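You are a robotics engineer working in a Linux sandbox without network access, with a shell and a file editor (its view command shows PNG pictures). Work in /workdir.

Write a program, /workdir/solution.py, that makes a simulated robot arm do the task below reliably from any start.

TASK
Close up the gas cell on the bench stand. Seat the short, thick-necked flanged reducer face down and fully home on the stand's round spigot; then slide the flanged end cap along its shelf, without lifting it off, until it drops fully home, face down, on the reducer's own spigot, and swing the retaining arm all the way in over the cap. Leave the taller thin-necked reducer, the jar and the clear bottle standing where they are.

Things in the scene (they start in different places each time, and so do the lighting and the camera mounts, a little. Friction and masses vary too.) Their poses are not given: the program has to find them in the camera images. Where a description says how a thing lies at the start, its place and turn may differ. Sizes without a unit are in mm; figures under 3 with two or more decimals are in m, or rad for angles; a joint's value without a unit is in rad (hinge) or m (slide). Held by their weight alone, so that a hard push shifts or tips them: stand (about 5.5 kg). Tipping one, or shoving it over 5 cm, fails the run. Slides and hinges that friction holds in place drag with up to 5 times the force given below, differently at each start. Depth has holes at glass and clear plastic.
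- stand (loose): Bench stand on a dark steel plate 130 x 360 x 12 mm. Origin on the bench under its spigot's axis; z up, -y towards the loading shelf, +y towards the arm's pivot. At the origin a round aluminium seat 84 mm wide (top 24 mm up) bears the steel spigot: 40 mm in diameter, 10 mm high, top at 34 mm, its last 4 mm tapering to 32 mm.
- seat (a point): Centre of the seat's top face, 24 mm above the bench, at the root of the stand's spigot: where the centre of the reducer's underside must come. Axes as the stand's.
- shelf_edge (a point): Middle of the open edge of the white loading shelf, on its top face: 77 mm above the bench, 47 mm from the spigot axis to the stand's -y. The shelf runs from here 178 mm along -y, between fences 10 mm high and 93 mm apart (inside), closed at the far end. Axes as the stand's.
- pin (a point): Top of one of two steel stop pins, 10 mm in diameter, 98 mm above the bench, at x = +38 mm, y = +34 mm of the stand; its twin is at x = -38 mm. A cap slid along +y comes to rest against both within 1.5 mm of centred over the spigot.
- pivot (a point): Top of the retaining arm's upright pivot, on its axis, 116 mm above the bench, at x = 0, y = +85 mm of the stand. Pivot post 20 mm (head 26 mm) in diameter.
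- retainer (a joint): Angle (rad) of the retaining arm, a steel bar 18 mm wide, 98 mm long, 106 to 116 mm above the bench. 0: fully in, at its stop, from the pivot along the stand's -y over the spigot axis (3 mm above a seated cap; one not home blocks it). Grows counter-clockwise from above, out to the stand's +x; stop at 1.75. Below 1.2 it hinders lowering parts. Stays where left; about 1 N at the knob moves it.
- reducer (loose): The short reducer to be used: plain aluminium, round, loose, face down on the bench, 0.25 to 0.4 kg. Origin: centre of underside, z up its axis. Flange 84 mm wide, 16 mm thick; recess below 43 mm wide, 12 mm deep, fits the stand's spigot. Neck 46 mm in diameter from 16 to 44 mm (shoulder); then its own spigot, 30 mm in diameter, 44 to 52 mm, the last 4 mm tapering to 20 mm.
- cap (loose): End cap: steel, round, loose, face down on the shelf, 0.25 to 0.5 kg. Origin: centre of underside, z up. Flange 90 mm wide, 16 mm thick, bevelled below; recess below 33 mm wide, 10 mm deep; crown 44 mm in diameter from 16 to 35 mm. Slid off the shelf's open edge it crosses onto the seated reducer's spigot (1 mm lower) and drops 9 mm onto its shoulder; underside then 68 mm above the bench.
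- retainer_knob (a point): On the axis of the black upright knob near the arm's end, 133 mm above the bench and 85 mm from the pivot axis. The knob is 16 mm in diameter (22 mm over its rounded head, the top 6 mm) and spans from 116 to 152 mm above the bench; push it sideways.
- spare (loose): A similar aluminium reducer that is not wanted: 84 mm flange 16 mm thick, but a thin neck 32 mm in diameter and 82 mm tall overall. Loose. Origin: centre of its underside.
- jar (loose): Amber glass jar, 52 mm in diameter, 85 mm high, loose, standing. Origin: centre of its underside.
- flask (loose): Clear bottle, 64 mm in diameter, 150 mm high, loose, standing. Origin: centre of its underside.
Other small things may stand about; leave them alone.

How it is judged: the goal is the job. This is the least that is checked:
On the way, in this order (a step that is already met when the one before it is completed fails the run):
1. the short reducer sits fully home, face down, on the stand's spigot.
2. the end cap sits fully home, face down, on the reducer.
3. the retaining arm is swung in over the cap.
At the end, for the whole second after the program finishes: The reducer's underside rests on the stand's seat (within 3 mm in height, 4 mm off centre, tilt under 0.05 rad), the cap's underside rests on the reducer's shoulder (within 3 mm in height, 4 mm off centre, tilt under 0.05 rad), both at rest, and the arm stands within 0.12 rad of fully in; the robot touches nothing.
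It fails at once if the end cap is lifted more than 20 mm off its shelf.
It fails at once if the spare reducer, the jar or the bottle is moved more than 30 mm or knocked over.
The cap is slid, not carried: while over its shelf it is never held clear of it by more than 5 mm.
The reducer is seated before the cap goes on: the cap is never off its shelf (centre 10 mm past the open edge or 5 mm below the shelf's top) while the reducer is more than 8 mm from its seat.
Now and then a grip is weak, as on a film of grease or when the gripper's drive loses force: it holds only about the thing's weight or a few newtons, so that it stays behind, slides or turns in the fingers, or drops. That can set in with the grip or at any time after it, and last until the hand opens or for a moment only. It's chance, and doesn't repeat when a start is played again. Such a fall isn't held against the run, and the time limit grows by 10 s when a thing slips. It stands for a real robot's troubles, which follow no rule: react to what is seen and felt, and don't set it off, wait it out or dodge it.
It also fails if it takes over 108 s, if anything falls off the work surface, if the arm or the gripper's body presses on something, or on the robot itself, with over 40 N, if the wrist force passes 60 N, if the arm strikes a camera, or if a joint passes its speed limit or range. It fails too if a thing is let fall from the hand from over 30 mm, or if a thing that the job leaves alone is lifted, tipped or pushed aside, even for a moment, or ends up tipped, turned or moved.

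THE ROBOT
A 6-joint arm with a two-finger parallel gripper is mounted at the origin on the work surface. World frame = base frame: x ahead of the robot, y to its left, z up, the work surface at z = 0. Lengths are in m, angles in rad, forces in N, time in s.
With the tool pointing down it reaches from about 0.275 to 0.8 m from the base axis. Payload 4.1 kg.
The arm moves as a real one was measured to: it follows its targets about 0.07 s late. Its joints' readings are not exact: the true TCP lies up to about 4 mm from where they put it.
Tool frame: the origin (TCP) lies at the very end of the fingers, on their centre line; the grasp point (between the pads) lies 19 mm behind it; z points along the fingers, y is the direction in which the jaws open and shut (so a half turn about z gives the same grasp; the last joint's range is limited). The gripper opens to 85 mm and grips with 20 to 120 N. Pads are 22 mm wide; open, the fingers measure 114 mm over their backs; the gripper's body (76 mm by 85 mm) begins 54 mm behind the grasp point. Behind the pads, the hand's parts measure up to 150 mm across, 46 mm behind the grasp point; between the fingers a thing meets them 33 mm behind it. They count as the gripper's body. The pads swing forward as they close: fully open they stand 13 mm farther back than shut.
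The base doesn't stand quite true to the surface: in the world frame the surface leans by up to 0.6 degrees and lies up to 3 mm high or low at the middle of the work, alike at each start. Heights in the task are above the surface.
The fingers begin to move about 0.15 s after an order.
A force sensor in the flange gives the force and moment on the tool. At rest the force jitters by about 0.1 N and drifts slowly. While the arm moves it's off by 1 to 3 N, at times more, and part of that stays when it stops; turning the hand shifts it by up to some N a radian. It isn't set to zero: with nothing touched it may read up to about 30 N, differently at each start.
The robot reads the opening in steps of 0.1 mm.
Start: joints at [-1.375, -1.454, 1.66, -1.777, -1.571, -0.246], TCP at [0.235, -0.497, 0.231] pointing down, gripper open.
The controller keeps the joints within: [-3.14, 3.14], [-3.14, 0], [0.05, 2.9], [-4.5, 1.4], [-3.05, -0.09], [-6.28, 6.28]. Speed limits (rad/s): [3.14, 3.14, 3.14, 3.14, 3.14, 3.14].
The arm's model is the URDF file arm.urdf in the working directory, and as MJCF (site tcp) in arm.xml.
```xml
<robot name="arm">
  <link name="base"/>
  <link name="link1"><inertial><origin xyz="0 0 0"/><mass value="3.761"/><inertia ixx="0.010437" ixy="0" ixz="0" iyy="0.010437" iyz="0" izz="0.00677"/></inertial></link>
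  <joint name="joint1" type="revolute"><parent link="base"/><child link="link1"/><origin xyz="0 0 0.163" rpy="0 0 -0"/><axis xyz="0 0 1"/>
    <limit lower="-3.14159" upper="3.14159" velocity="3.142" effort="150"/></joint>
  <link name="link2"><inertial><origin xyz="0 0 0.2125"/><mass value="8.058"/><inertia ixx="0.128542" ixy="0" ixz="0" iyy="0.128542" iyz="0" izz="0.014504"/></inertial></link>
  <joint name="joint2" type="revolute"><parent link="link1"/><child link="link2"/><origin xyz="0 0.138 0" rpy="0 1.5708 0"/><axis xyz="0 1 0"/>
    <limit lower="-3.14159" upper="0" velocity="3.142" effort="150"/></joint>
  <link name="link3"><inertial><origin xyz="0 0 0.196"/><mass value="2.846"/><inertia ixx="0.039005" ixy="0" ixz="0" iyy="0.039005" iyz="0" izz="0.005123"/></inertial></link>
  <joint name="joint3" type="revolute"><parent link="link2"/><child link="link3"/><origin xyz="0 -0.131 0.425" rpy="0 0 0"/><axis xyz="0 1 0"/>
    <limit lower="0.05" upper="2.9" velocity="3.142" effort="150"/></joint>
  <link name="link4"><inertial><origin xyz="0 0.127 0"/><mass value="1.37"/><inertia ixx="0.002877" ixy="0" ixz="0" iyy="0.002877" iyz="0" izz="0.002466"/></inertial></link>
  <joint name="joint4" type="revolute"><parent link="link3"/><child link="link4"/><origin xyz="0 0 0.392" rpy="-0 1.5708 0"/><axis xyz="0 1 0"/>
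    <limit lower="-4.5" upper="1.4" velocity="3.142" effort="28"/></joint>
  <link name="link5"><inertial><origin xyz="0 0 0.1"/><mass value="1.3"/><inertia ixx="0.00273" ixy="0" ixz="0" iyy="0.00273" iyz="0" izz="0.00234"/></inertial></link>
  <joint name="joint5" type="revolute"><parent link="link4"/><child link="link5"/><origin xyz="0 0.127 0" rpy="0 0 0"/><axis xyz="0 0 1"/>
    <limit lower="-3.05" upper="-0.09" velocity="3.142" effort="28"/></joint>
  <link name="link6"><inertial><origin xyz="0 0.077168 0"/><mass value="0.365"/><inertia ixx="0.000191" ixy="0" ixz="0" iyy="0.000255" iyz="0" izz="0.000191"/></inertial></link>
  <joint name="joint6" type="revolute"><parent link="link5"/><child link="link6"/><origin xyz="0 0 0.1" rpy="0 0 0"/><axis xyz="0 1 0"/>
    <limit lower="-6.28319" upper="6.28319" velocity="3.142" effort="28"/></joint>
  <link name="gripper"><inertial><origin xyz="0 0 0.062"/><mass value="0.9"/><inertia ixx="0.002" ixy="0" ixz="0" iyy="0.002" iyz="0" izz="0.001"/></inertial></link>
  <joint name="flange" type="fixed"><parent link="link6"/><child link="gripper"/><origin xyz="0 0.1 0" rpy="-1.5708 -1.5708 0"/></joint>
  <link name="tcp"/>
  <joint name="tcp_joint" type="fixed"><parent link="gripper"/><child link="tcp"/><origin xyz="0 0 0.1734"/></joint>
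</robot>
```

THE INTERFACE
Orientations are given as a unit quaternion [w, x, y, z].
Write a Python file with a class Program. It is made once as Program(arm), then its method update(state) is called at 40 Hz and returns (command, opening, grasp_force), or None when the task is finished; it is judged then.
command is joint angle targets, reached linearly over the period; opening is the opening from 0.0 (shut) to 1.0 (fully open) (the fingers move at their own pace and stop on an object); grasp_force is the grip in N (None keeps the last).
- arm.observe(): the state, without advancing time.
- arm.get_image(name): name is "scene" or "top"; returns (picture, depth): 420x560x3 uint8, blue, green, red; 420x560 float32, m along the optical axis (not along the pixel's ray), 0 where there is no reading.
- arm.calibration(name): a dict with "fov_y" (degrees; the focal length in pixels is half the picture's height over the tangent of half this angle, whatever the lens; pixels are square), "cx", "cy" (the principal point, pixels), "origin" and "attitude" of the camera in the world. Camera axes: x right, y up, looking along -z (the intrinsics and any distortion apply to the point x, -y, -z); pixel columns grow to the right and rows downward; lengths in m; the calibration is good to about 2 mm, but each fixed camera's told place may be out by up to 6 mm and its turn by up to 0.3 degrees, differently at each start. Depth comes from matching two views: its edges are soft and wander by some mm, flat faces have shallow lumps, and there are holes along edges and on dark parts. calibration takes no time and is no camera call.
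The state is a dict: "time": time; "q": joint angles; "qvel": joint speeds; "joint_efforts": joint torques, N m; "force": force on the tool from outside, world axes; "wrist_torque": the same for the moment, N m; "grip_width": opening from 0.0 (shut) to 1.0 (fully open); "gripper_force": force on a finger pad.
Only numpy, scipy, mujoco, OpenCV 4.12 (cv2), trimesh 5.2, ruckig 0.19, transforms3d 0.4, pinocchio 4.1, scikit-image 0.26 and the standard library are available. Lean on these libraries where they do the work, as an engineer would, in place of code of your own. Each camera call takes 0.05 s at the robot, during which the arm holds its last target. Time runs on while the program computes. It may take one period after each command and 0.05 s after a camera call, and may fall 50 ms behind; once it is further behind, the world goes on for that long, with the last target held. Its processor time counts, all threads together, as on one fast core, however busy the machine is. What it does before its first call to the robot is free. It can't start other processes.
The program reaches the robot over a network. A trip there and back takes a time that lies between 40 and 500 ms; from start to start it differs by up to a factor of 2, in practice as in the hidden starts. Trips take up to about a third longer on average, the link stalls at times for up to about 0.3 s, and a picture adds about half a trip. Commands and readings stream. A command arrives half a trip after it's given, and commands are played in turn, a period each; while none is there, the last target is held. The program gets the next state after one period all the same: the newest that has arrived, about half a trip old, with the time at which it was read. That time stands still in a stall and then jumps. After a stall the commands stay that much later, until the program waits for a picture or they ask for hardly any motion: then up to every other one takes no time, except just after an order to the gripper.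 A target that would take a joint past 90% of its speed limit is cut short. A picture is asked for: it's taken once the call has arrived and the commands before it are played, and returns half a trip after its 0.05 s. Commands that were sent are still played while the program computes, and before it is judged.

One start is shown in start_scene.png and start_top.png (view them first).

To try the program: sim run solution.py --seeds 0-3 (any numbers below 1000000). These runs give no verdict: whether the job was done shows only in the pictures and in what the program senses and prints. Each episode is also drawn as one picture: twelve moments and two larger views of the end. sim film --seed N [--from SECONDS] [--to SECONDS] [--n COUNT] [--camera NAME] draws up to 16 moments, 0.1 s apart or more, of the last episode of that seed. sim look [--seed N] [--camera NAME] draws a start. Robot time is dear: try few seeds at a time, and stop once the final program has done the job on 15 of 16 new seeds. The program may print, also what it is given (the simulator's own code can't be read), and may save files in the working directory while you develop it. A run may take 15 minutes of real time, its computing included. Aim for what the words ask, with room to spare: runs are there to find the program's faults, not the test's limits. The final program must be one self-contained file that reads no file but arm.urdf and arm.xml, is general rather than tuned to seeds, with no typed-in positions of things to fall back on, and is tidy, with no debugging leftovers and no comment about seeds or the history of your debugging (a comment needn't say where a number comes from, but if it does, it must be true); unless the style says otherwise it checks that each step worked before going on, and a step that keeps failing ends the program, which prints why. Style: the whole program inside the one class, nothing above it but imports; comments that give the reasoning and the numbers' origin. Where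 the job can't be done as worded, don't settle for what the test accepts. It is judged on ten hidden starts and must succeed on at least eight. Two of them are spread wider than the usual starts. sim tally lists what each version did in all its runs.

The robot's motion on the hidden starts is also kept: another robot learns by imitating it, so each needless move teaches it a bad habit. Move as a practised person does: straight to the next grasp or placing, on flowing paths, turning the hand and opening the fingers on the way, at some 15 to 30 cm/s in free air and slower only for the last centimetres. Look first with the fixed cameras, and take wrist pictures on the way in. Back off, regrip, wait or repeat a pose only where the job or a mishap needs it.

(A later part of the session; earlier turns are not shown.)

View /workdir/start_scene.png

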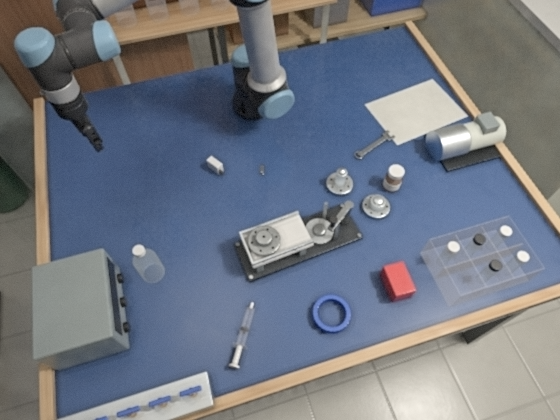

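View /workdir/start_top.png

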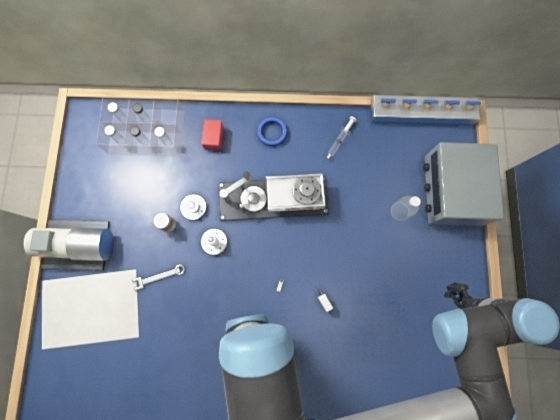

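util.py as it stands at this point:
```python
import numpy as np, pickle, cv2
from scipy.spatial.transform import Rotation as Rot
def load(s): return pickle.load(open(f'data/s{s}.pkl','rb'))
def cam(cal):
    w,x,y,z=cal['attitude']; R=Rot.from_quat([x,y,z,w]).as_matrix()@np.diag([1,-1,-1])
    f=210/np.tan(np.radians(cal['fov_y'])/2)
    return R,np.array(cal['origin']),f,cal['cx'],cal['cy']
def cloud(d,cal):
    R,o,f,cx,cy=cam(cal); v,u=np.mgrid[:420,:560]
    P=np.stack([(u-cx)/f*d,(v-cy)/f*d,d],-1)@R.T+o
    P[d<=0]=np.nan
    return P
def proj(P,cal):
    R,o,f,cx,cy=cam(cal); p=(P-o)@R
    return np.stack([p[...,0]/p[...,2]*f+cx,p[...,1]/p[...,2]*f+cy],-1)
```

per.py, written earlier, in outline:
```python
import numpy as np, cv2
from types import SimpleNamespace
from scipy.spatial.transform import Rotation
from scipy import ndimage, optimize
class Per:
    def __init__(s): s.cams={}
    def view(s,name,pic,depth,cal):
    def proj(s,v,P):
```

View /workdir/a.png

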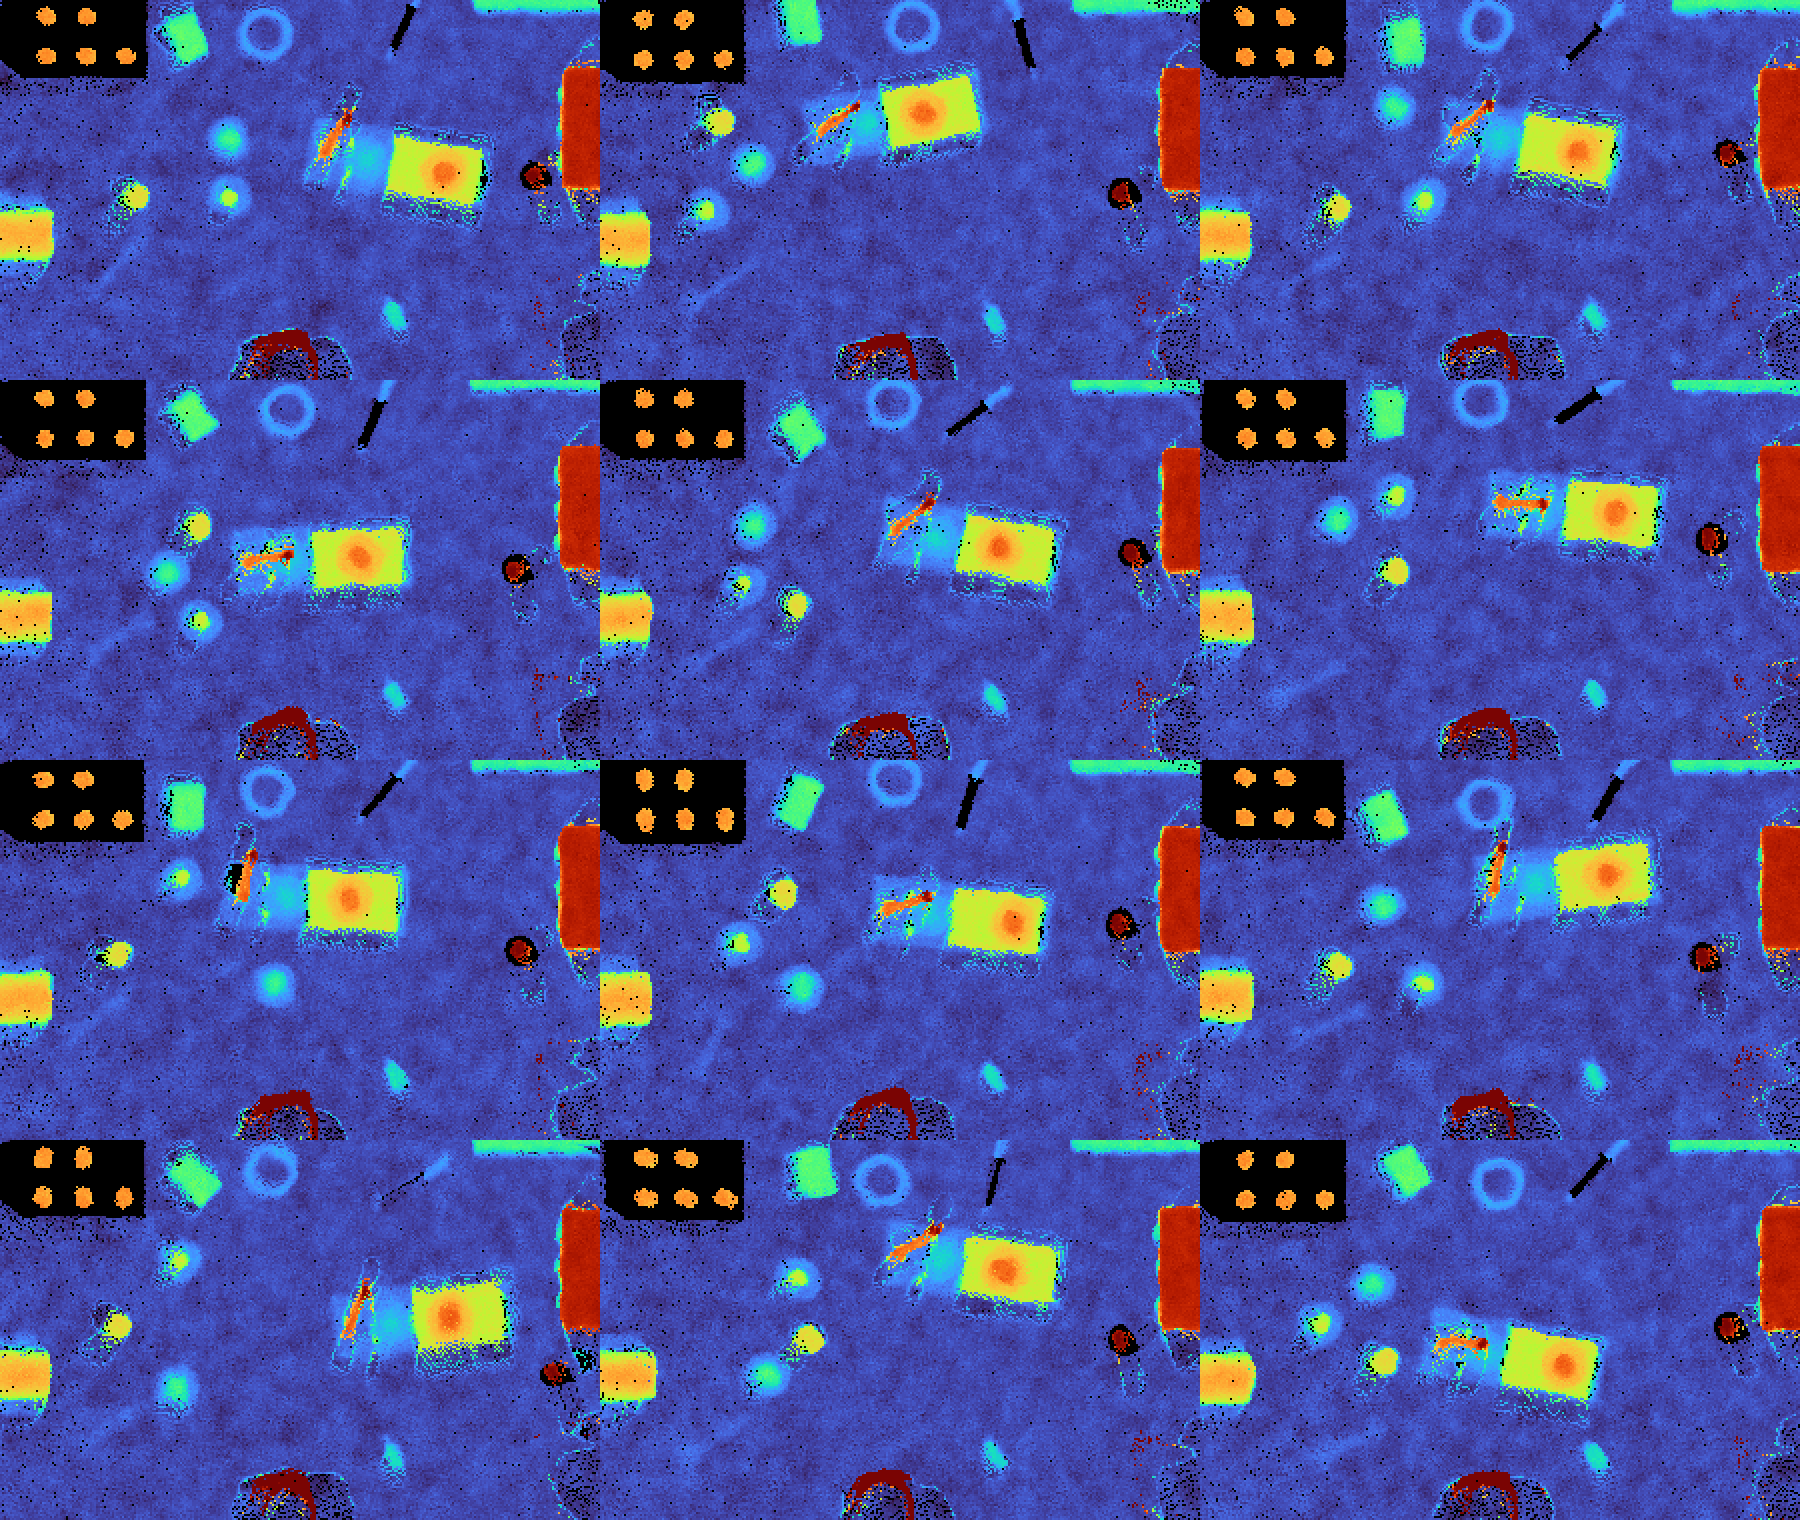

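```bash
cd /workdir; cat >> per.py <<'E'
    def rot(s,a): return np.array([[np.cos(a),-np.sin(a)],[np.sin(a),np.cos(a)]])
    def coarse_stand(s,H):
        m=cv2.morphologyEx(((H>.06)&(H<.13)).astype(np.uint8),cv2.MORPH_CLOSE,np.ones((2,2),np.uint8),anchor=(0,0)) if 0 else ((H>.06)&(H<.13)).astype(np.uint8)
        m=cv2.medianBlur(m,5); m=cv2.morphologyEx(m,cv2.MORPH_OPEN,cv2.getStructuringElement(cv2.MORPH_ELLIPSE,(11,11)))
        n,L=cv2.connectedComponents(m); best=None
        for i in range(1,n):
            xy=np.argwhere(L==i)*s.CELL+s.CORNER; c=xy.mean(0); w,e=np.linalg.eigh(np.cov(xy.T)); size=np.sqrt(12*w)
            for d in (e[:,1],-e[:,1]):
                seat=c+d*.138
                h=ndimage.map_coordinates(H,((c+np.outer(np.linspace(.11,.17,16),d)-s.CORNER)/s.CELL).T,order=0)
                cost=abs(size-[.1,.18]).sum()+2*abs(np.median(h)-.03)
                if best is None or cost<best[0]: best=(cost,np.r_[seat,np.arctan2(d[1],d[0])-np.pi/2],size)
        return best
    def circle(s,r,z,a0=0,a1=2*np.pi,n=72):
        a=np.linspace(a0,a1,n,endpoint=False); N=np.c_[np.cos(a),np.sin(a),0*a]
        return N*r+[0,0,z],N
    def line(s,p,q,z,n=30):
        t=np.linspace(p,q,n); d=np.subtract(q,p); d=np.array([d[1],-d[0],0])/np.hypot(*d)
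        return np.c_[t,np.full(n,z)],np.tile(d,(n,1))
    def contrast(s,v,P,N):
        f=lambda X:ndimage.map_coordinates(v.grey,np.moveaxis(s.proj(v,X)[...,::-1],-1,0),order=1)
        return f(P-N*.002)-f(P+N*.002)
    def place(s,pose,P,N):
        R=np.eye(3); R[:2,:2]=s.rot(pose[2]); return P@R.T+np.r_[pose[:2],0],N@R.T
    def fit_circle(s,v,xy,P,N,span=.012):
        for step,n in ((span/8,8),(.0004,5)):
            g=np.mgrid[-n:n+1,-n:n+1].reshape(2,-1).T*step+xy
            sc=np.tanh(s.contrast(v,P+np.c_[g,0*g[:,0]][:,None],N)/120).mean(1); xy=g[sc.argmax()]
        return xy,sc.max()
    def coarse_red(s,H):
        r=np.hypot(*np.mgrid[-15:16,-15:16])*s.CELL; cost=0
        for lo,hi,z in ((-1,.014,.048),(.029,.037,.018),(.05,.058,.002)):
            k=((r>lo)&(r<hi)).astype(np.float32)
            cost=cost+cv2.filter2D(np.minimum(abs(H-z),.02),-1,k/k.sum())
        ij=np.unravel_index(cost.argmin(),cost.shape); c2=cost.copy(); c2[max(ij[0]-10,0):ij[0]+10,max(ij[1]-10,0):ij[1]+10]=1
        return np.array(ij)*s.CELL+s.CORNER,cost.min(),c2.min()
E
cat > v4.py <<'E'
from util import *; from per import *
np.set_printoptions(precision=1,suppress=True,linewidth=200)
acc={};reds=[]
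for sd in range(12):
    d=load(sd); p=Per(); V=[p.view(c,*d[c+'0'],d['cal'+c]) for c in ('top','scene')]
    H=p.hmap(V); cost,pose,size=p.coarse_stand(H); r,c1,c2=p.coarse_red(H)
    o=[]
    for k,v in enumerate(V):
        xy,sc=p.fit_circle(v,pose[:2],*p.circle(.042,.024))
        E=[p.line((.065,-.2),(.065,.1),.012),p.line((-.065,.1),(-.065,-.2),.012)]
        P,N=map(np.vstack,zip(*E)); A=pose[2]+np.linspace(-.08,.08,81)
        a=A[np.argmin([np.tanh(p.contrast(v,*p.place(np.r_[xy,a],P,N))/30).mean() for a in A])]
        rr,s2=p.fit_circle(v,r,*p.circle(.042,.016))
        o+=[(xy-pose[:2])*1e3,round(sc,2),round(np.degrees(a-pose[2]),1),(rr-r)*1e3,round(s2,2),'|']
        for z in (.012,.024,.077):
            Y,X=np.meshgrid(np.arange(.14,-.27,-.0005),np.arange(.08,-.08,-.0005)); G=np.dstack([X,Y,X*0+z])
            uv=p.proj(v,p.place(np.r_[xy,a],G,G)[0]).astype(np.float32)
            acc.setdefault((k,z),[]).append(cv2.remap(v.pic,uv[...,0],uv[...,1],cv2.INTER_CUBIC))
        u,w=p.proj(v,np.r_[rr,.016]).astype(int); im=cv2.resize(v.pic[w-22:w+22,u-22:u+22],None,fx=6,fy=6,interpolation=cv2.INTER_CUBIC)
        for q in (p.proj(v,p.circle(.042,.016,n=24)[0]+np.r_[rr,0])-[u-22,w-22]+.5)*6: cv2.circle(im,tuple(q.astype(int)),1,(0,0,255),-1)
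        reds.append(im)
    print(sd,round(cost,3),size*1e3,pose*[1e3,1e3,57.3],r*1e3,round(c1,4),round(c2,4),*o)
cv2.imwrite('a.png',np.vstack([np.hstack([np.median(acc[k,z],0) for k in (0,1)]) for z in (.012,.024,.077)]))
cv2.imwrite('b.png',np.vstack([np.hstack(reds[i:i+6]) for i in range(0,24,6)]))
E
python3 v4.py
```

View /workdir/a.png

View /workdir/b.png

```text
0 0.022 [112.4 177. ] [ 557.6 -136.7   -9.5] [600. 144.] 0.0106 0.0212 [2.3 2.6] 0.59 -2.3 [-3.8 -2.3] 0.47 | [-1.1  0. ] 0.5 -4.6 [-6.  -4.9] 0.58 |
1 0.028 [112.4 175.8] [626.1  71.8  11.9] [552. 296.] 0.0132 0.0223 [2.2 0.7] 0.52 -3.6 [-6.4  0.4] 0.41 | [ 3.  -2.6] 0.43 4.6 [-4.1 -3.4] 0.53 |
2 0.022 [113.1 178.5] [602.7   0.6  -9.9] [660. 208.] 0.0104 0.0202 [ 0.8 -1.9] 0.46 -0.7 [4.1 1.5] 0.58 | [-4.9 -2.3] 0.34 -3.2 [-0.7 -1.5] 0.52 |
3 0.03 [112.3 174.4] [517.7  20.5   1.7] [492. 264.] 0.011 0.0194 [-1.1 -1.5] 0.51 0.2 [-1.9  1.1] 0.6 | [-0.4 -0.7] 0.35 3.1 [-1.5  0. ] 0.26 |
4 0.025 [111.2 178.2] [556.5 -78.9  -7.6] [588. 292.] 0.0116 0.0221 [5.2 0. ] 0.6 -1.4 [-2.6 -0.4] 0.54 | [2.6 0.4] 0.46 -0.1 [-6.7 -0.4] 0.38 |
5 0.074 [115.9 176.7] [ 600.8 -361.8 -184.5] [596. 324.] 0.0102 0.0202 [-14. -14.] -0.0 -1.9 [-2.6 -2.6] 0.49 | [-2.6 -7.5] 0.02 -4.6 [ 1.5 -0.4] 0.54 |
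6 0.024 [114.7 174.7] [607.7  29.1  -5. ] [428.  48.] 0.0079 0.0207 [-7.1  1.5] 0.52 3.8 [-1.5  3.4] 0.54 | [-5.3 -3. ] 0.48 -4.5 [ 1.1 -1.5] 0.56 |
7 0.023 [113.3 172.5] [573.  -57.1  -7.6] [424. 196.] 0.0109 0.0223 [-7.5 -3. ] 0.65 3.4 [-6.4 -0.8] 0.58 | [-0.7 -1.1] 0.35 4.6 [2.6 1.1] 0.35 |
8 0.024 [113.9 182.2] [625.3 -72.7   8.5] [588. 232.] 0.0106 0.0214 [ 3.8 -3. ] 0.7 -0.3 [-4.1 -3.7] 0.57 | [4.1 1.9] 0.38 3.6 [-2.6  1.9] 0.42 |
9 0.026 [118.3 177.3] [ 508.9 -183.7    7.1] [384. 244.] 0.0128 0.0223 [7.5 1.1] 0.54 -1.0 [-1.1  0.4] 0.62 | [-5.3 -0.8] 0.35 1.3 [-14.   -1.1] 0.5 |
10 0.027 [114.5 182. ] [638.3 -83.4  -8.7] [408. 260.] 0.015 0.0219 [-3.4 -6. ] 0.53 -2.2 [-3.  -1.1] 0.49 | [-1.5  3.4] 0.43 4.6 [-3.8 10.9] 0.4 |
11 0.024 [112.8 174.8] [451.6  36.4  -8.5] [588. 252.] 0.0095 0.0205 [ 1.9 -1.9] 0.39 -4.4 [-3.  3.] 0.39 | [ 5.3 -5.6] 0.29 0.8 [ 0.  -0.4] 0.37 |
[ WARN:0@4.975] global loadsave.cpp:1063 imwrite_ Unsupported depth image for selected encoder is fallbacked to CV_8U.
```

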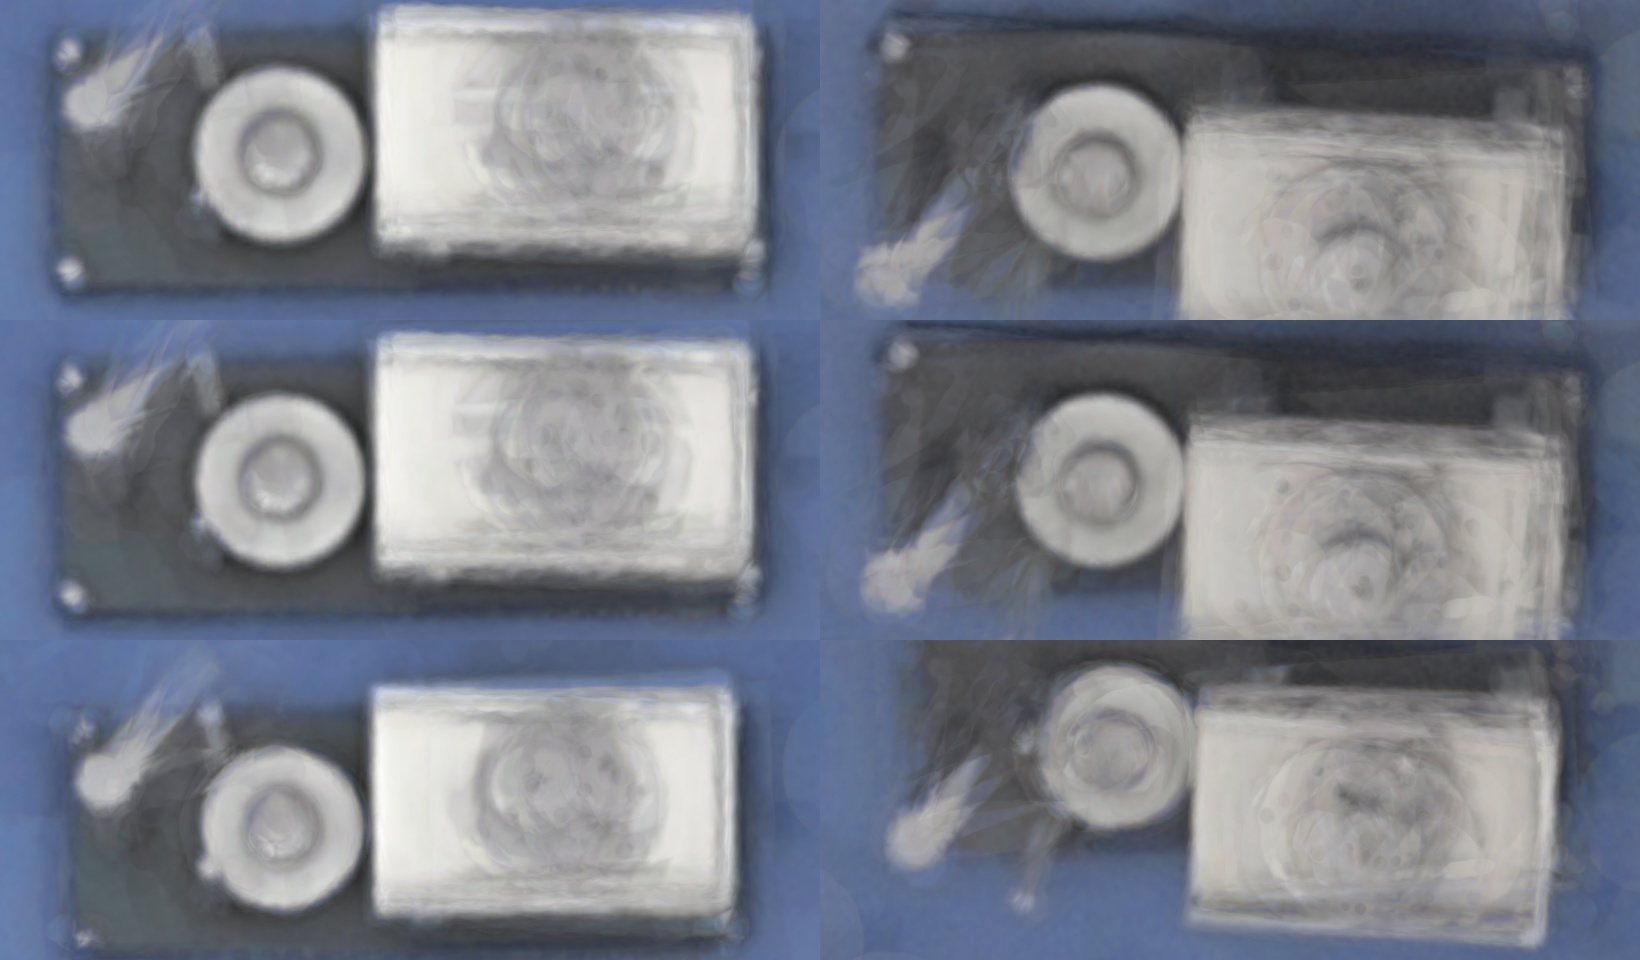

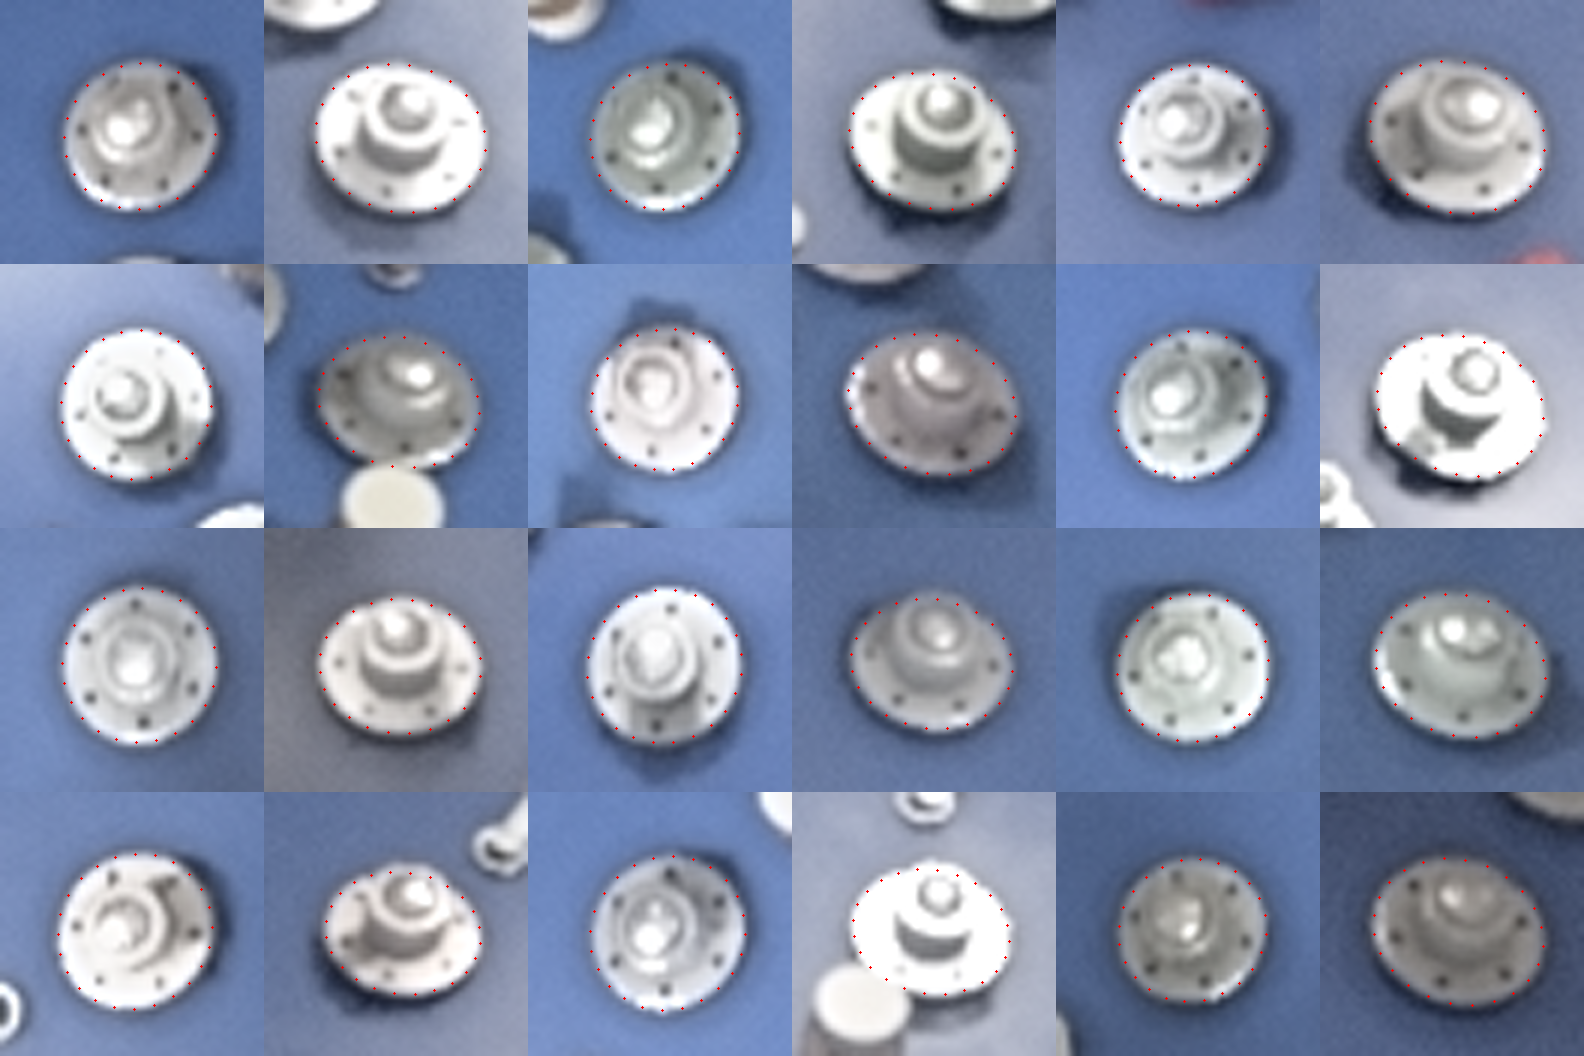

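```bash
cd /workdir; cat > solution.py <<'E'
from types import SimpleNamespace

import cv2
import mujoco
import numpy as np
from scipy import ndimage
from scipy.spatial.transform import Rotation


class Program:
    DT = 0.025
    LEAN = np.array([0.0041, 0.0028])
    LEVEL_AT = np.array([0.5, 0.0])
    CELL, CORNER, SHAPE = 0.004, np.array([0.1, -0.62]), (205, 310)
    STROKE = 0.085
    PUSH_GAP = 0.010
    PIVOT, KNOB_ARM = np.array([0.0, 0.085]), 0.085
    FREE = 0.28

    class Failed(Exception):
        pass

    def __init__(self, arm):
        self.arm = arm
        self.model = mujoco.MjModel.from_xml_path("arm.xml")
        self.data = mujoco.MjData(self.model)
        self.cameras = {}
        self.forces = []
        self.gap, self.grip = self.STROKE, 40.0
        self.offset = np.zeros(2)
        self.script = self.job()

    def update(self, state):
        self.state = state
        self.forces.append(np.array(state["force"]))
        try:
            next(self.script)
        except StopIteration:
            return None
        except self.Failed as reason:
            print("Stopped:", reason)
            return None
        return self.q.copy(), self.gap / self.STROKE, self.grip

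    # ------------------------------------------------------------------ the job
    def job(self):
        self.q = np.array(self.state["q"])
        self.pose = self.tool_pose(self.q)
        self.survey()
        if self.angle < 1.3:
            yield from self.swing(1.5)
        yield from self.pick()
        yield from self.seat()
        yield from self.slide()
        yield from self.swing(0.0)
        yield from self.glide([self.stop(self.pose + [0, 0, .06, 0], .2)])
        self.look("scene")
        self.look("top")

    def swing(self, goal):
        way = np.sign(goal - self.angle)
        yaw0 = self.nearest_yaw(self.stand[2] + self.angle)
        def behind(angle, clear=0.0, z=0.127):
            xy = self.knob(angle) - way * (0.021 + clear) * self.turn(angle)[:, 0]
            return self.on_stand(*xy, z, yaw0 + angle - self.angle)
        self.gap = self.PUSH_GAP
        legs = self.over(behind(self.angle, 0.013), 0.19, 0.12)
        legs.append(self.stop(behind(self.angle), 0.06))
        for a in np.linspace(self.angle, goal, 20)[1:]:
            legs.append(self.stop(behind(a), 0.11 if abs(a - goal) > 0.1 or way > 0 else 0.015))
        if way < 0:
            self.zero = self.force()
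            legs.append(self.stop(behind(-0.04), 0.006))
            yield from self.glide(legs, until=lambda: np.linalg.norm(self.force() - self.zero) > 12)
            legs = []
        self.exit = legs + [self.stop(behind(goal, 0.008, 0.132), 0.08)]
        self.angle = goal
        if way < 0:
            yield from self.glide(self.exit)
            self.exit = []

    def pick(self):
        yaw = self.pick_yaw()
        goal = np.r_[self.reducer + self.offset, 0.019, yaw]
        legs = self.over(goal + [0, 0, 0.02, 0], 0.19, 0.2) + [self.stop(goal, 0.08)]
        legs[len(self.exit) + (0 if not self.exit else 0)].gap = 0.072
        yield from self.glide(self.exit + legs)

    def survey(self):
        views = [self.look("top"), self.look("scene")]
        self.heights = self.height_map(views)
        rough = self.find_stand()
        seats = [self.fit_rim(v, rough[:2], 0.042, 0.024, 0.02)[0] for v in views]
        centre = np.mean(seats, 0)
        for view, seat in zip(views, seats):
            view.camera.origin[:2] += centre - seat
            view.points[:, :2] += centre - seat
        self.stand = np.r_[centre, rough[2]]
        self.stand[2] = self.shelf_heading(views)
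        self.heights = self.height_map(views)
        self.angle = self.find_retainer(views)
        self.cap = self.find_cap(views)
        self.reducer = self.find_reducer(views)
E
cat > tail.py <<'E'
E
python3 - <<'E'
src=open('solution.py').read()
head=src[:src.index("    # ------------------------------------------------------------------ the job")]
body='''    # ------------------------------------------------------------------ the job
    def job(self):
        self.q = np.array(self.state["q"])
        self.pose = self.tool_pose(self.q)
        self.survey()
        if self.angle < 1.3:
            yield from self.swing(1.5)
        yield from self.pick()
        yield from self.seat()
        yield from self.slide()
        yield from self.swing(0.0)
        self.add(self.end() + [0, 0, .06, 0], .2)
        yield from self.go()
        self.look("scene")
        self.look("top")

    def swing(self, goal):
        way = np.sign(goal - self.angle)
        yaw0 = self.nearest_yaw(self.stand[2] + self.angle)

        def behind(angle, clear=0.0, z=0.127):
            xy = self.knob(angle) - way * (0.021 + clear) * self.turn(angle)[:, 0]
            return self.on_stand(*xy, z, yaw0 + angle - self.angle)

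        self.arch(behind(self.angle, 0.013), 0.19, 0.12, gap=self.PUSH_GAP)
        self.add(behind(self.angle), 0.06)
        for a in np.linspace(self.angle, goal, 20)[1:]:
            self.add(behind(a), 0.11 if abs(a - goal) > 0.1 or way > 0 else 0.015)
        if way < 0:
            zero = self.force()
            self.add(behind(-0.04), 0.006)
            yield from self.go(lambda: np.linalg.norm(self.force() - zero) > 12)
        self.add(behind(goal, 0.008, 0.132), 0.08)
        self.angle = goal

    def pick(self):
        goal = np.r_[self.reducer + self.offset, 0.018, self.pick_yaw()]
        self.arch(goal + [0, 0, 0.02, 0], 0.19, 0.2, gap=0.074)
        self.add(goal, 0.08)
        yield from self.go()
        self.gap, self.grip = 0.0, 60.0
        for _ in range(60):
            yield
            if self.state["gripper_force"] > 25:
                break

    def seat(self):
        yaw = self.nearest_yaw(self.stand[2] + np.pi / 2)
        self.arch(self.on_stand(0, 0, 0.018 + 0.110, yaw), 0.018 + 0.17, 0.12)
        yield from self.go()
        view = self.look("scene")
        self.look("top")
        xy, score = self.fit_rim(view, self.stand[:2], 0.042, 0.126, 0.012)
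        print("hover", (self.stand[:2] - xy) * 1000, score)
        self.offset += self.stand[:2] - xy
        zero = self.force()
        self.add(self.on_stand(0, 0, 0.018 + 0.104, yaw), 0.03)
        self.add(self.on_stand(0, 0, 0.018 + 0.04, yaw), 0.04)
        self.add(self.on_stand(0, 0, 0.018 + 0.02, yaw), 0.01)
        yield from self.go(lambda: np.linalg.norm(self.force() - zero) > 8)
        print("seat z", self.pose[2] - 0.018)
        self.gap = 0.066
        for _ in range(60):
            yield
            if self.state["grip_width"] * self.STROKE > 0.055:
                break

    def slide(self):
        yaw = self.nearest_yaw(self.stand[2] + np.pi / 2)
        self.arch(self.on_stand(0, self.cap - 0.0325 - 0.012, 0.099, yaw), 0.15, 0.1, gap=self.PUSH_GAP)
        self.add(self.on_stand(0, self.cap - 0.0325, 0.099, yaw), 0.05)
        self.add(self.on_stand(0, -0.02 - 0.0325, 0.099, yaw), 0.1)
        self.add(self.on_stand(0, -0.008 - 0.0325, 0.099, yaw), 0.025)
        self.add(self.on_stand(0, 0.008 - 0.0325, 0.099, yaw), 0.006)
        zero = self.force()
        yield from self.go(lambda: np.linalg.norm(self.force() - zero) > 10)
        self.look("scene")
        self.add(self.end() + np.r_[self.turn(self.stand[2]) @ [0, -0.006], 0.002, 0], 0.06)

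    # ------------------------------------------------------------------ motion
    @staticmethod
    def turn(angle):
        return np.array([[np.cos(angle), -np.sin(angle)], [np.sin(angle), np.cos(angle)]])

    def on_stand(self, x, y, z, yaw):
        return np.r_[self.stand[:2] + self.turn(self.stand[2]) @ [x, y] + self.offset, z, yaw]

    def to_stand(self, points):
        return (points[..., :2] - self.stand[:2]) @ self.turn(self.stand[2])

    def knob(self, angle):
        return self.PIVOT - self.KNOB_ARM * self.turn(angle)[:, 1]

    def end(self):
        return self.legs[-1].pose if self.legs else self.pose

    def nearest_yaw(self, yaw):
        return yaw + np.pi * np.round((self.end()[3] - yaw) / np.pi)

    def force(self):
        return np.mean(self.forces[-2:], 0)

    def add(self, pose, speed, gap=None):
        self.legs.append(SimpleNamespace(pose=np.array(pose), speed=speed, gap=gap))

    def arch(self, goal, height, speed, gap=None):
        start = self.end()
        span = np.linalg.norm(goal[:2] - start[:2])
        along = np.r_[goal[:2] - start[:2], 0, goal[3] - start[3]] / max(span, 1e-6)
        top = max(height, goal[2])
        up = np.array([0, 0, 1.0, 0])
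        first = np.r_[start[:2], max(top, start[2]), start[3]]
        last = np.r_[goal[:2], top, goal[3]]
        radius = min(0.04, span / 2)
        rise, fall = min(0.04, first[2] - start[2]), min(0.04, top - goal[2])
        t = np.linspace(0, np.pi / 2, 8)[:, None]
        for pose in first - up * rise * (1 - np.sin(t)) + along * radius * (1 - np.cos(t)):
            self.add(pose, 0.22)
        self.legs[-7].gap = gap
        for i, pose in enumerate(last - along * radius * (1 - np.sin(t)) - up * fall * (1 - np.cos(t))):
            self.add(pose, 0.22 if i else self.FREE)
        self.add(goal, speed)

    def go(self, until=None):
        legs, self.legs = self.legs, []
        poses = np.array([self.pose] + [leg.pose for leg in legs])
        steps = np.diff(poses, axis=0)
        spans = np.maximum(np.linalg.norm(steps[:, :3], axis=1) / [leg.speed for leg in legs], abs(steps[:, 3]) / 1.6)
        times = np.r_[0, np.cumsum(spans + 1e-6)]
        window = np.hanning(15)[1:-1]
        ticks = np.arange(-len(window) + 2, times[-1] / self.DT + len(window)) * self.DT
        track = np.column_stack([np.convolve(np.interp(ticks, times, column), window / window.sum(), "valid") for column in poses.T])
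        orders = [(t, leg.gap) for t, leg in zip(times, legs) if leg.gap is not None]
        for i, pose in enumerate(track):
            if until and until():
                return True
            while orders and orders[0][0] <= (i - len(window) / 2) * self.DT:
                self.gap = orders.pop(0)[1]
            self.reach(pose)
            yield
        return False

    def kinematics(self, q):
        self.data.qpos[:] = q
        mujoco.mj_kinematics(self.model, self.data)
        mujoco.mj_comPos(self.model, self.data)
        return self.data.site_xpos[0], self.data.site_xmat[0].reshape(3, 3)

    def tool_pose(self, q):
        place, axes = self.kinematics(q)
        return np.r_[place[:2], place[2] - self.LEAN @ (place[:2] - self.LEVEL_AT), np.arctan2(axes[1, 0], axes[0, 0])]

    def reach(self, pose):
        self.pose = np.array(pose)
        place = np.r_[pose[:2], pose[2] + self.LEAN @ (pose[:2] - self.LEVEL_AT)]
        lean = Rotation.from_rotvec([self.LEAN[1], -self.LEAN[0], 0])
        axes = (lean * Rotation.from_euler("xz", [np.pi, pose[3]])).as_matrix()
        jacobian = np.zeros((6, 6))
        for _ in range(3):
            now, now_axes = self.kinematics(self.q)
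            mujoco.mj_jacSite(self.model, self.data, jacobian[:3], jacobian[3:], 0)
            error = np.r_[place - now, 0.5 * np.cross(now_axes.T, axes.T).sum(0)]
            self.q = self.q + np.linalg.solve(jacobian, error)

    def pick_yaw(self):
        cells = np.argwhere(cv2.medianBlur(self.heights, 3) > 0.035)
        near = cells * self.CELL + self.CORNER - self.reducer
        reach = np.linalg.norm(near, axis=1)
        near = near[(reach > 0.045) & (reach < 0.14)]
        now, then = self.end()[3], self.nearest_yaw(self.stand[2] + np.pi / 2)

        def cost(yaw):
            outside = np.maximum(abs(near @ self.turn(yaw)) - [0.02, 0.075], 0)
            clear = np.linalg.norm(outside, axis=1).min(initial=0.02)
            return 0.2 * abs(yaw - now) + abs(yaw - then) - 200 * clear

        return min(then + np.radians(np.arange(-90, 91, 5)), key=cost)

    # ------------------------------------------------------------------ seeing
    def survey(self):
        views = [self.look("top"), self.look("scene")]
        self.heights = self.height_map(views)
        rough = self.find_stand()
        seats = [self.fit_rim(view, rough[:2], 0.042, 0.024, 0.02)[0] for view in views]
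        centre = np.mean(seats, 0)
        for view, seat in zip(views, seats):
            view.camera.origin[:2] += centre - seat
            view.points[:, :2] += centre - seat
        self.stand = np.r_[centre, rough[2]]
        self.stand[2] = self.shelf_heading(views)
        self.heights = self.height_map(views)
        self.angle = self.find_retainer(views)
        self.cap = self.find_cap(views)
        self.reducer = self.find_reducer(views)

    def look(self, name):
        picture, depth = self.arm.get_image(name)
        if name not in self.cameras:
            self.cameras[name] = self.level_camera(self.arm.calibration(name), depth)
        camera = self.cameras[name]
        points = self.unproject(camera, depth)
        return SimpleNamespace(camera=camera, points=points[points[:, 2] < 0.25],
                               grey=picture[..., 1:].mean(2, dtype=np.float32))

    @staticmethod
    def unproject(camera, depth, stride=1):
        rows, columns = np.nonzero(depth[::stride, ::stride] > 0)
        rows, columns = rows * stride, columns * stride
        rays = np.c_[(np.c_[columns, rows] - camera.centre) / camera.focal, np.ones(len(rows))]
        return rays * depth[rows, columns, None] @ camera.axes.T + camera.origin

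    def level_camera(self, told, depth):
        camera = SimpleNamespace(
            axes=Rotation.from_quat(np.roll(told["attitude"], -1)).as_matrix() * [1, -1, -1],
            origin=np.array(told["origin"], float), centre=np.array([told["cx"], told["cy"]]),
            focal=depth.shape[0] / 2 / np.tan(np.radians(told["fov_y"]) / 2))
        points = self.unproject(camera, depth, 3)
        points = points[(abs(points - [0.45, 0, 0]) < [0.35, 0.55, 0.03]).all(1)]
        design, keep = np.c_[points[:, :2], np.ones(len(points))], slice(None)
        for band in (0.015, 0.008, 0.005, 0.005, 0.005):
            plane = np.linalg.lstsq(design[keep], points[keep, 2], rcond=None)[0]
            keep = abs(points[:, 2] - design @ plane) < band
        height = camera.origin[2] - plane @ np.r_[camera.origin[:2], 1]
        camera.axes = Rotation.from_rotvec([-plane[1], plane[0], 0]).as_matrix() @ camera.axes
        camera.origin = np.r_[camera.origin[:2] + self.LEAN * height, height]
        return camera

    @staticmethod
    def brightness(view, points):
        local = (points - view.camera.origin) @ view.camera.axes
        pixels = local[..., :2] / local[..., 2:] * view.camera.focal + view.camera.centre
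        return ndimage.map_coordinates(view.grey, [pixels[..., 1], pixels[..., 0]], order=1)

    def height_map(self, views):
        heights = np.full(self.SHAPE, -1.0, np.float32)
        points = np.vstack([view.points for view in views])
        cells = np.round((points[:, :2] - self.CORNER) / self.CELL).astype(int)
        inside = ((cells >= 0) & (cells < self.SHAPE)).all(1)
        np.maximum.at(heights, tuple(cells[inside].T), points[inside, 2].astype(np.float32))
        return heights

    def height_at(self, xy):
        return ndimage.map_coordinates(self.heights, ((xy - self.CORNER) / self.CELL).T, order=0)

    def fit_rim(self, view, xy, radius, z, span):
        angles = np.linspace(0, 2 * np.pi, 64, endpoint=False)
        out = np.c_[np.cos(angles), np.sin(angles), 0 * angles]
        for step, n in ((0.002, round(span / 0.002)), (0.0003, 6)):
            tries = xy + step * np.mgrid[-n:n + 1, -n:n + 1].reshape(2, -1).T
            centres = np.c_[tries, np.full(len(tries), z)][:, None]
            drop = (self.brightness(view, centres + out * (radius - 0.002))
                    - self.brightness(view, centres + out * (radius + 0.002)))
            scores = np.tanh(drop / 60).mean(1)
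            xy = tries[scores.argmax()]
        return xy, scores.max()

    def find_stand(self):
        level = cv2.medianBlur(((self.heights > 0.06) & (self.heights < 0.13)).astype(np.uint8), 5)
        level = cv2.morphologyEx(level, cv2.MORPH_OPEN, cv2.getStructuringElement(cv2.MORPH_ELLIPSE, (11, 11)))
        count, labels = cv2.connectedComponents(level)
        plate = np.mgrid[-0.05:0.051:0.01, -0.03:0.101:0.01].reshape(2, -1).T
        found = []
        for label in range(1, count):
            xy = np.argwhere(labels == label) * self.CELL + self.CORNER
            spread, axes = np.linalg.eigh(np.cov(xy.T))
            for along in (axes[:, 1], -axes[:, 1]):
                seat, heading = xy.mean(0) + 0.138 * along, np.arctan2(-along[0], along[1])
                heights = self.height_at(seat + plate @ self.turn(heading).T)
                misfit = abs(np.sqrt(12 * spread) - [0.112, 0.178]).sum()
                misfit += 0.1 * np.mean((heights < 0.008) | (heights > 0.045))
                found.append((misfit, *seat, heading))
        if not found or min(found)[0] > 0.09:
            raise self.Failed("the stand is not to be seen")
        return np.array(min(found)[1:])

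    def shelf_heading(self, views):
        across, along = np.mgrid[-0.065:0.0651:0.0015, -0.08:0.081:0.008]
        middle = self.stand[:2] + self.turn(self.stand[2]) @ [0, -0.136]

        def sharpness(heading):
            xy = middle + np.dstack([across, along]) @ self.turn(heading).T
            points = np.dstack([xy, np.full(across.shape, 0.082)])
            return sum((np.diff(self.brightness(view, points).mean(1)) ** 2).sum() for view in views)

        return max(self.stand[2] + np.linspace(-0.09, 0.09, 37), key=sharpness)

    def find_retainer(self, views):
        points = np.vstack([view.points for view in views])
        arm = self.to_stand(points[(points[:, 2] > 0.108) & (points[:, 2] < 0.16)]) - self.PIVOT
        angles, reach = np.arctan2(arm[:, 0], -arm[:, 1]), np.linalg.norm(arm, axis=1)
        angles = angles[(reach > 0.04) & (reach < 0.1) & (angles > -0.3) & (angles < 2.05)]
        if len(angles) < 10:
            raise self.Failed("the retaining arm is not to be seen")
        return np.clip(np.median(angles), 0, 1.75)

    def find_cap(self, views):
        points = np.vstack([view.points for view in views])
        xy = self.to_stand(points[(points[:, 2] > 0.102) & (points[:, 2] < 0.125)])
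        crown = xy[(abs(xy[:, 0]) < 0.025) & (xy[:, 1] < -0.04) & (xy[:, 1] > -0.22)]
        if len(crown) < 30:
            raise self.Failed("the cap is not to be seen on its shelf")
        return np.median(crown[:, 1])

    def find_reducer(self, views):
        radii = np.hypot(*np.mgrid[-15:16, -15:16]) * self.CELL
        heights, misfit = cv2.medianBlur(self.heights, 3), 0
        for inner, outer, z in ((-1, 0.014, 0.048), (0.029, 0.037, 0.018), (0.05, 0.058, 0.002)):
            ring = ((radii > inner) & (radii < outer)).astype(np.float32)
            misfit = misfit + cv2.filter2D(np.minimum(abs(heights - z), 0.02), -1, ring / ring.sum())
        rough = np.array(np.unravel_index(misfit.argmin(), self.SHAPE)) * self.CELL + self.CORNER
        fits = [self.fit_rim(view, rough, 0.042, 0.016, 0.01) for view in views]
        self.dbg = misfit.min(), (fits[0][0] - fits[1][0]) * 1000, fits[0][1], fits[1][1]
        return np.average([xy for xy, _ in fits], 0, [max(score, 0.01) for _, score in fits])
'''
open('solution.py','w').write(head.replace("self.forces = []","self.forces = []\n        self.legs = []")+body)
E
cat > off.py <<'E'
from util import *; import solution,time,sys
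np.set_printoptions(precision=1,suppress=True,linewidth=200)
class Arm:
    def __init__(s,d): s.d=d; s.k='0'
    def get_image(s,n): return s.d[n+s.k]
    def calibration(s,n): return s.d['cal'+n]
for sd in range(12):
  for k in '01':
    a=Arm(load(sd)); a.k=k; p=solution.Program(a); t=time.process_time(); p.survey(); t=time.process_time()-t
    V=[p.look('top'),p.look('scene')]
    print(sd,p.stand*[1e3,1e3,57.3],round(p.angle,2),[round(float(p.find_retainer([v])),2) for v in V],np.array([p.cap]+[p.find_cap([v]) for v in V])*1e3,np.array([p.shelf_heading([v]) for v in V])*57.3,p.reducer*1e3,*[np.round(x,3) for x in getattr(p,'dbg',())],round(t,2))
E
python3 off.py
```

```text
0 [ 558.1 -135.2   -9.7] 1.18 [1.18, 1.18] [-157.1 -161.7 -154.4] [-9.7 -9.7] [595.3 140.3] 0.007 [-1.4  0. ] 0.747 0.861 0.57
0 [ 557.5 -135.3   -9.7] 1.16 [1.14, 1.18] [-157.  -158.7 -156. ] [-9.7 -9.7] [594.9 140.3] 0.008 [-1.1  0. ] 0.749 0.861 0.63
1 [628.7  71.3  10.1] 0.46 [0.43, 0.48] [-122.7 -120.8 -123.7] [10.1 10.1] [546.7 294.6] 0.01 [-0.8  0. ] 0.668 0.811 0.65
1 [629.1  71.6  10.3] 0.47 [0.45, 0.48] [-122.  -120.4 -123.4] [10.3 10.3] [547.2 294.9] 0.009 [-0.5  0. ] 0.666 0.812 0.62
2 [600.7  -1.4  -9.3] 0.86 [0.82, 0.9] [-159.1 -158.4 -159.8] [-9.3 -9.3] [661.5 207.9] 0.007 [-0.9  2.5] 0.859 0.79 0.58
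2 [600.6  -1.4  -9.5] 0.88 [0.86, 0.89] [-158.7 -161.3 -157.5] [-9.2 -9.5] [661.4 207.8] 0.009 [-1.1  2.3] 0.859 0.791 0.58
3 [517.1  19.5   1.4] 0.14 [0.14, 0.14] [-141.9 -139.5 -142.7] [1.4 2. ] [490.1 265. ] 0.008 [-0.3  2. ] 0.871 0.445 0.58
3 [517.5  19.2   1.7] 0.13 [0.14, 0.12] [-142.3 -139.5 -143.9] [1.1 1.7] [490.7 264.5] 0.009 [-0.3  1.7] 0.87 0.444 0.59
4 [560.3 -78.8  -9.9] 0.9 [0.86, 0.93] [-123.2 -123.7 -122.8] [-10.2  -9.6] [583.4 291.7] 0.008 [ 1.4 -0.6] 0.81 0.631 0.58
4 [561.  -78.8  -9.9] 0.9 [0.88, 0.93] [-121.7 -123.3 -120.2] [-10.2  -9.6] [583.9 291.7] 0.007 [ 1.5 -0.6] 0.807 0.634 0.57
5 [622.  -87.2  -5. ] 0.1 [0.1, 0.1] [-145.8 -143.2 -146.8] [-5.3 -4.7] [595.4 322.5] 0.008 [ 2.9 -0.9] 0.768 0.814 0.61
5 [622.1 -87.1  -4.9] 0.09 [0.12, 0.08] [-145.7 -144.1 -146.2] [-5.5 -4.9] [595.6 322.6] 0.008 [ 2.6 -1.1] 0.769 0.814 0.58
6 [601.6  28.5  -2.7] 1.36 [1.36, 1.36] [-130.3 -132.  -129.2] [-2.4 -2.7] [427.9  48.7] 0.006 [-0.9  0.3] 0.832 0.843 0.68
6 [601.8  28.1  -2.4] 1.35 [1.39, 1.33] [-130.8 -131.9 -130.8] [-2.4 -2.7] [428.2  48.4] 0.007 [-0.9  0.3] 0.833 0.846 0.66
7 [568.8 -58.9  -6.4] 0.43 [0.41, 0.44] [-171.1 -171.6 -170.9] [-6.1 -6.7] [421.7 196. ] 0.007 [-2.  0.] 0.86 0.594 0.68
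7 [568.3 -59.1  -6.3] 0.45 [0.41, 0.48] [-170.7 -171.1 -170.3] [-6.3 -6.5] [421.1 196. ] 0.008 [-2.  0.] 0.858 0.602 0.69
8 [629.1 -73.3   6.2] 1.23 [1.27, 1.21] [-145.8 -143.7 -147.4] [6.2 6.5] [584.7 231.3] 0.008 [-0.8 -0.8] 0.85 0.684 0.69
8 [628.8 -73.3   6.2] 1.23 [1.22, 1.24] [-145.7 -143.9 -146.8] [6.2 6.4] [584.4 231.1] 0.007 [-0.9 -1.1] 0.847 0.682 0.69
9 [ 509.9 -183.3    6.2] 1.05 [1.03, 1.05] [-118.5 -118.4 -118.6] [6.2 6.2] [375.9 243.7] 0.007 [ 0.9 -0.6] 0.89 0.763 0.71
9 [ 509.1 -183.4    6.1] 1.02 [1.02, 1.02] [-117.4 -119.4 -115.5] [6.1 6.4] [375.  243.7] 0.009 [ 0.8 -0.6] 0.89 0.759 0.68
10 [635.7 -84.4  -8.1] 0.75 [0.72, 0.77] [-127.5 -129.5 -125.8] [-8.1 -8.1] [404.5 264.9] 0.01 [ 3.4 -3.2] 0.773 0.641 0.72
10 [636.  -84.4  -8.2] 0.74 [0.7, 0.76] [-129.4 -129.3 -129.4] [-8.2 -8.2] [404.8 264.7] 0.008 [ 3.2 -3.5] 0.774 0.643 0.66
11 [455.1  32.7 -10.8] 0.2 [0.18, 0.21] [-165.9 -168.  -164.1] [-10.8 -10.5] [586.3 253.4] 0.006 [0. 0.] 0.667 0.639 0.73
11 [455.3  32.5 -10.9] 0.21 [0.2, 0.21] [-165.5 -167.1 -164.5] [-10.9 -10.6] [586.5 253.1] 0.007 [0.3 0. ] 0.668 0.645 0.67
```

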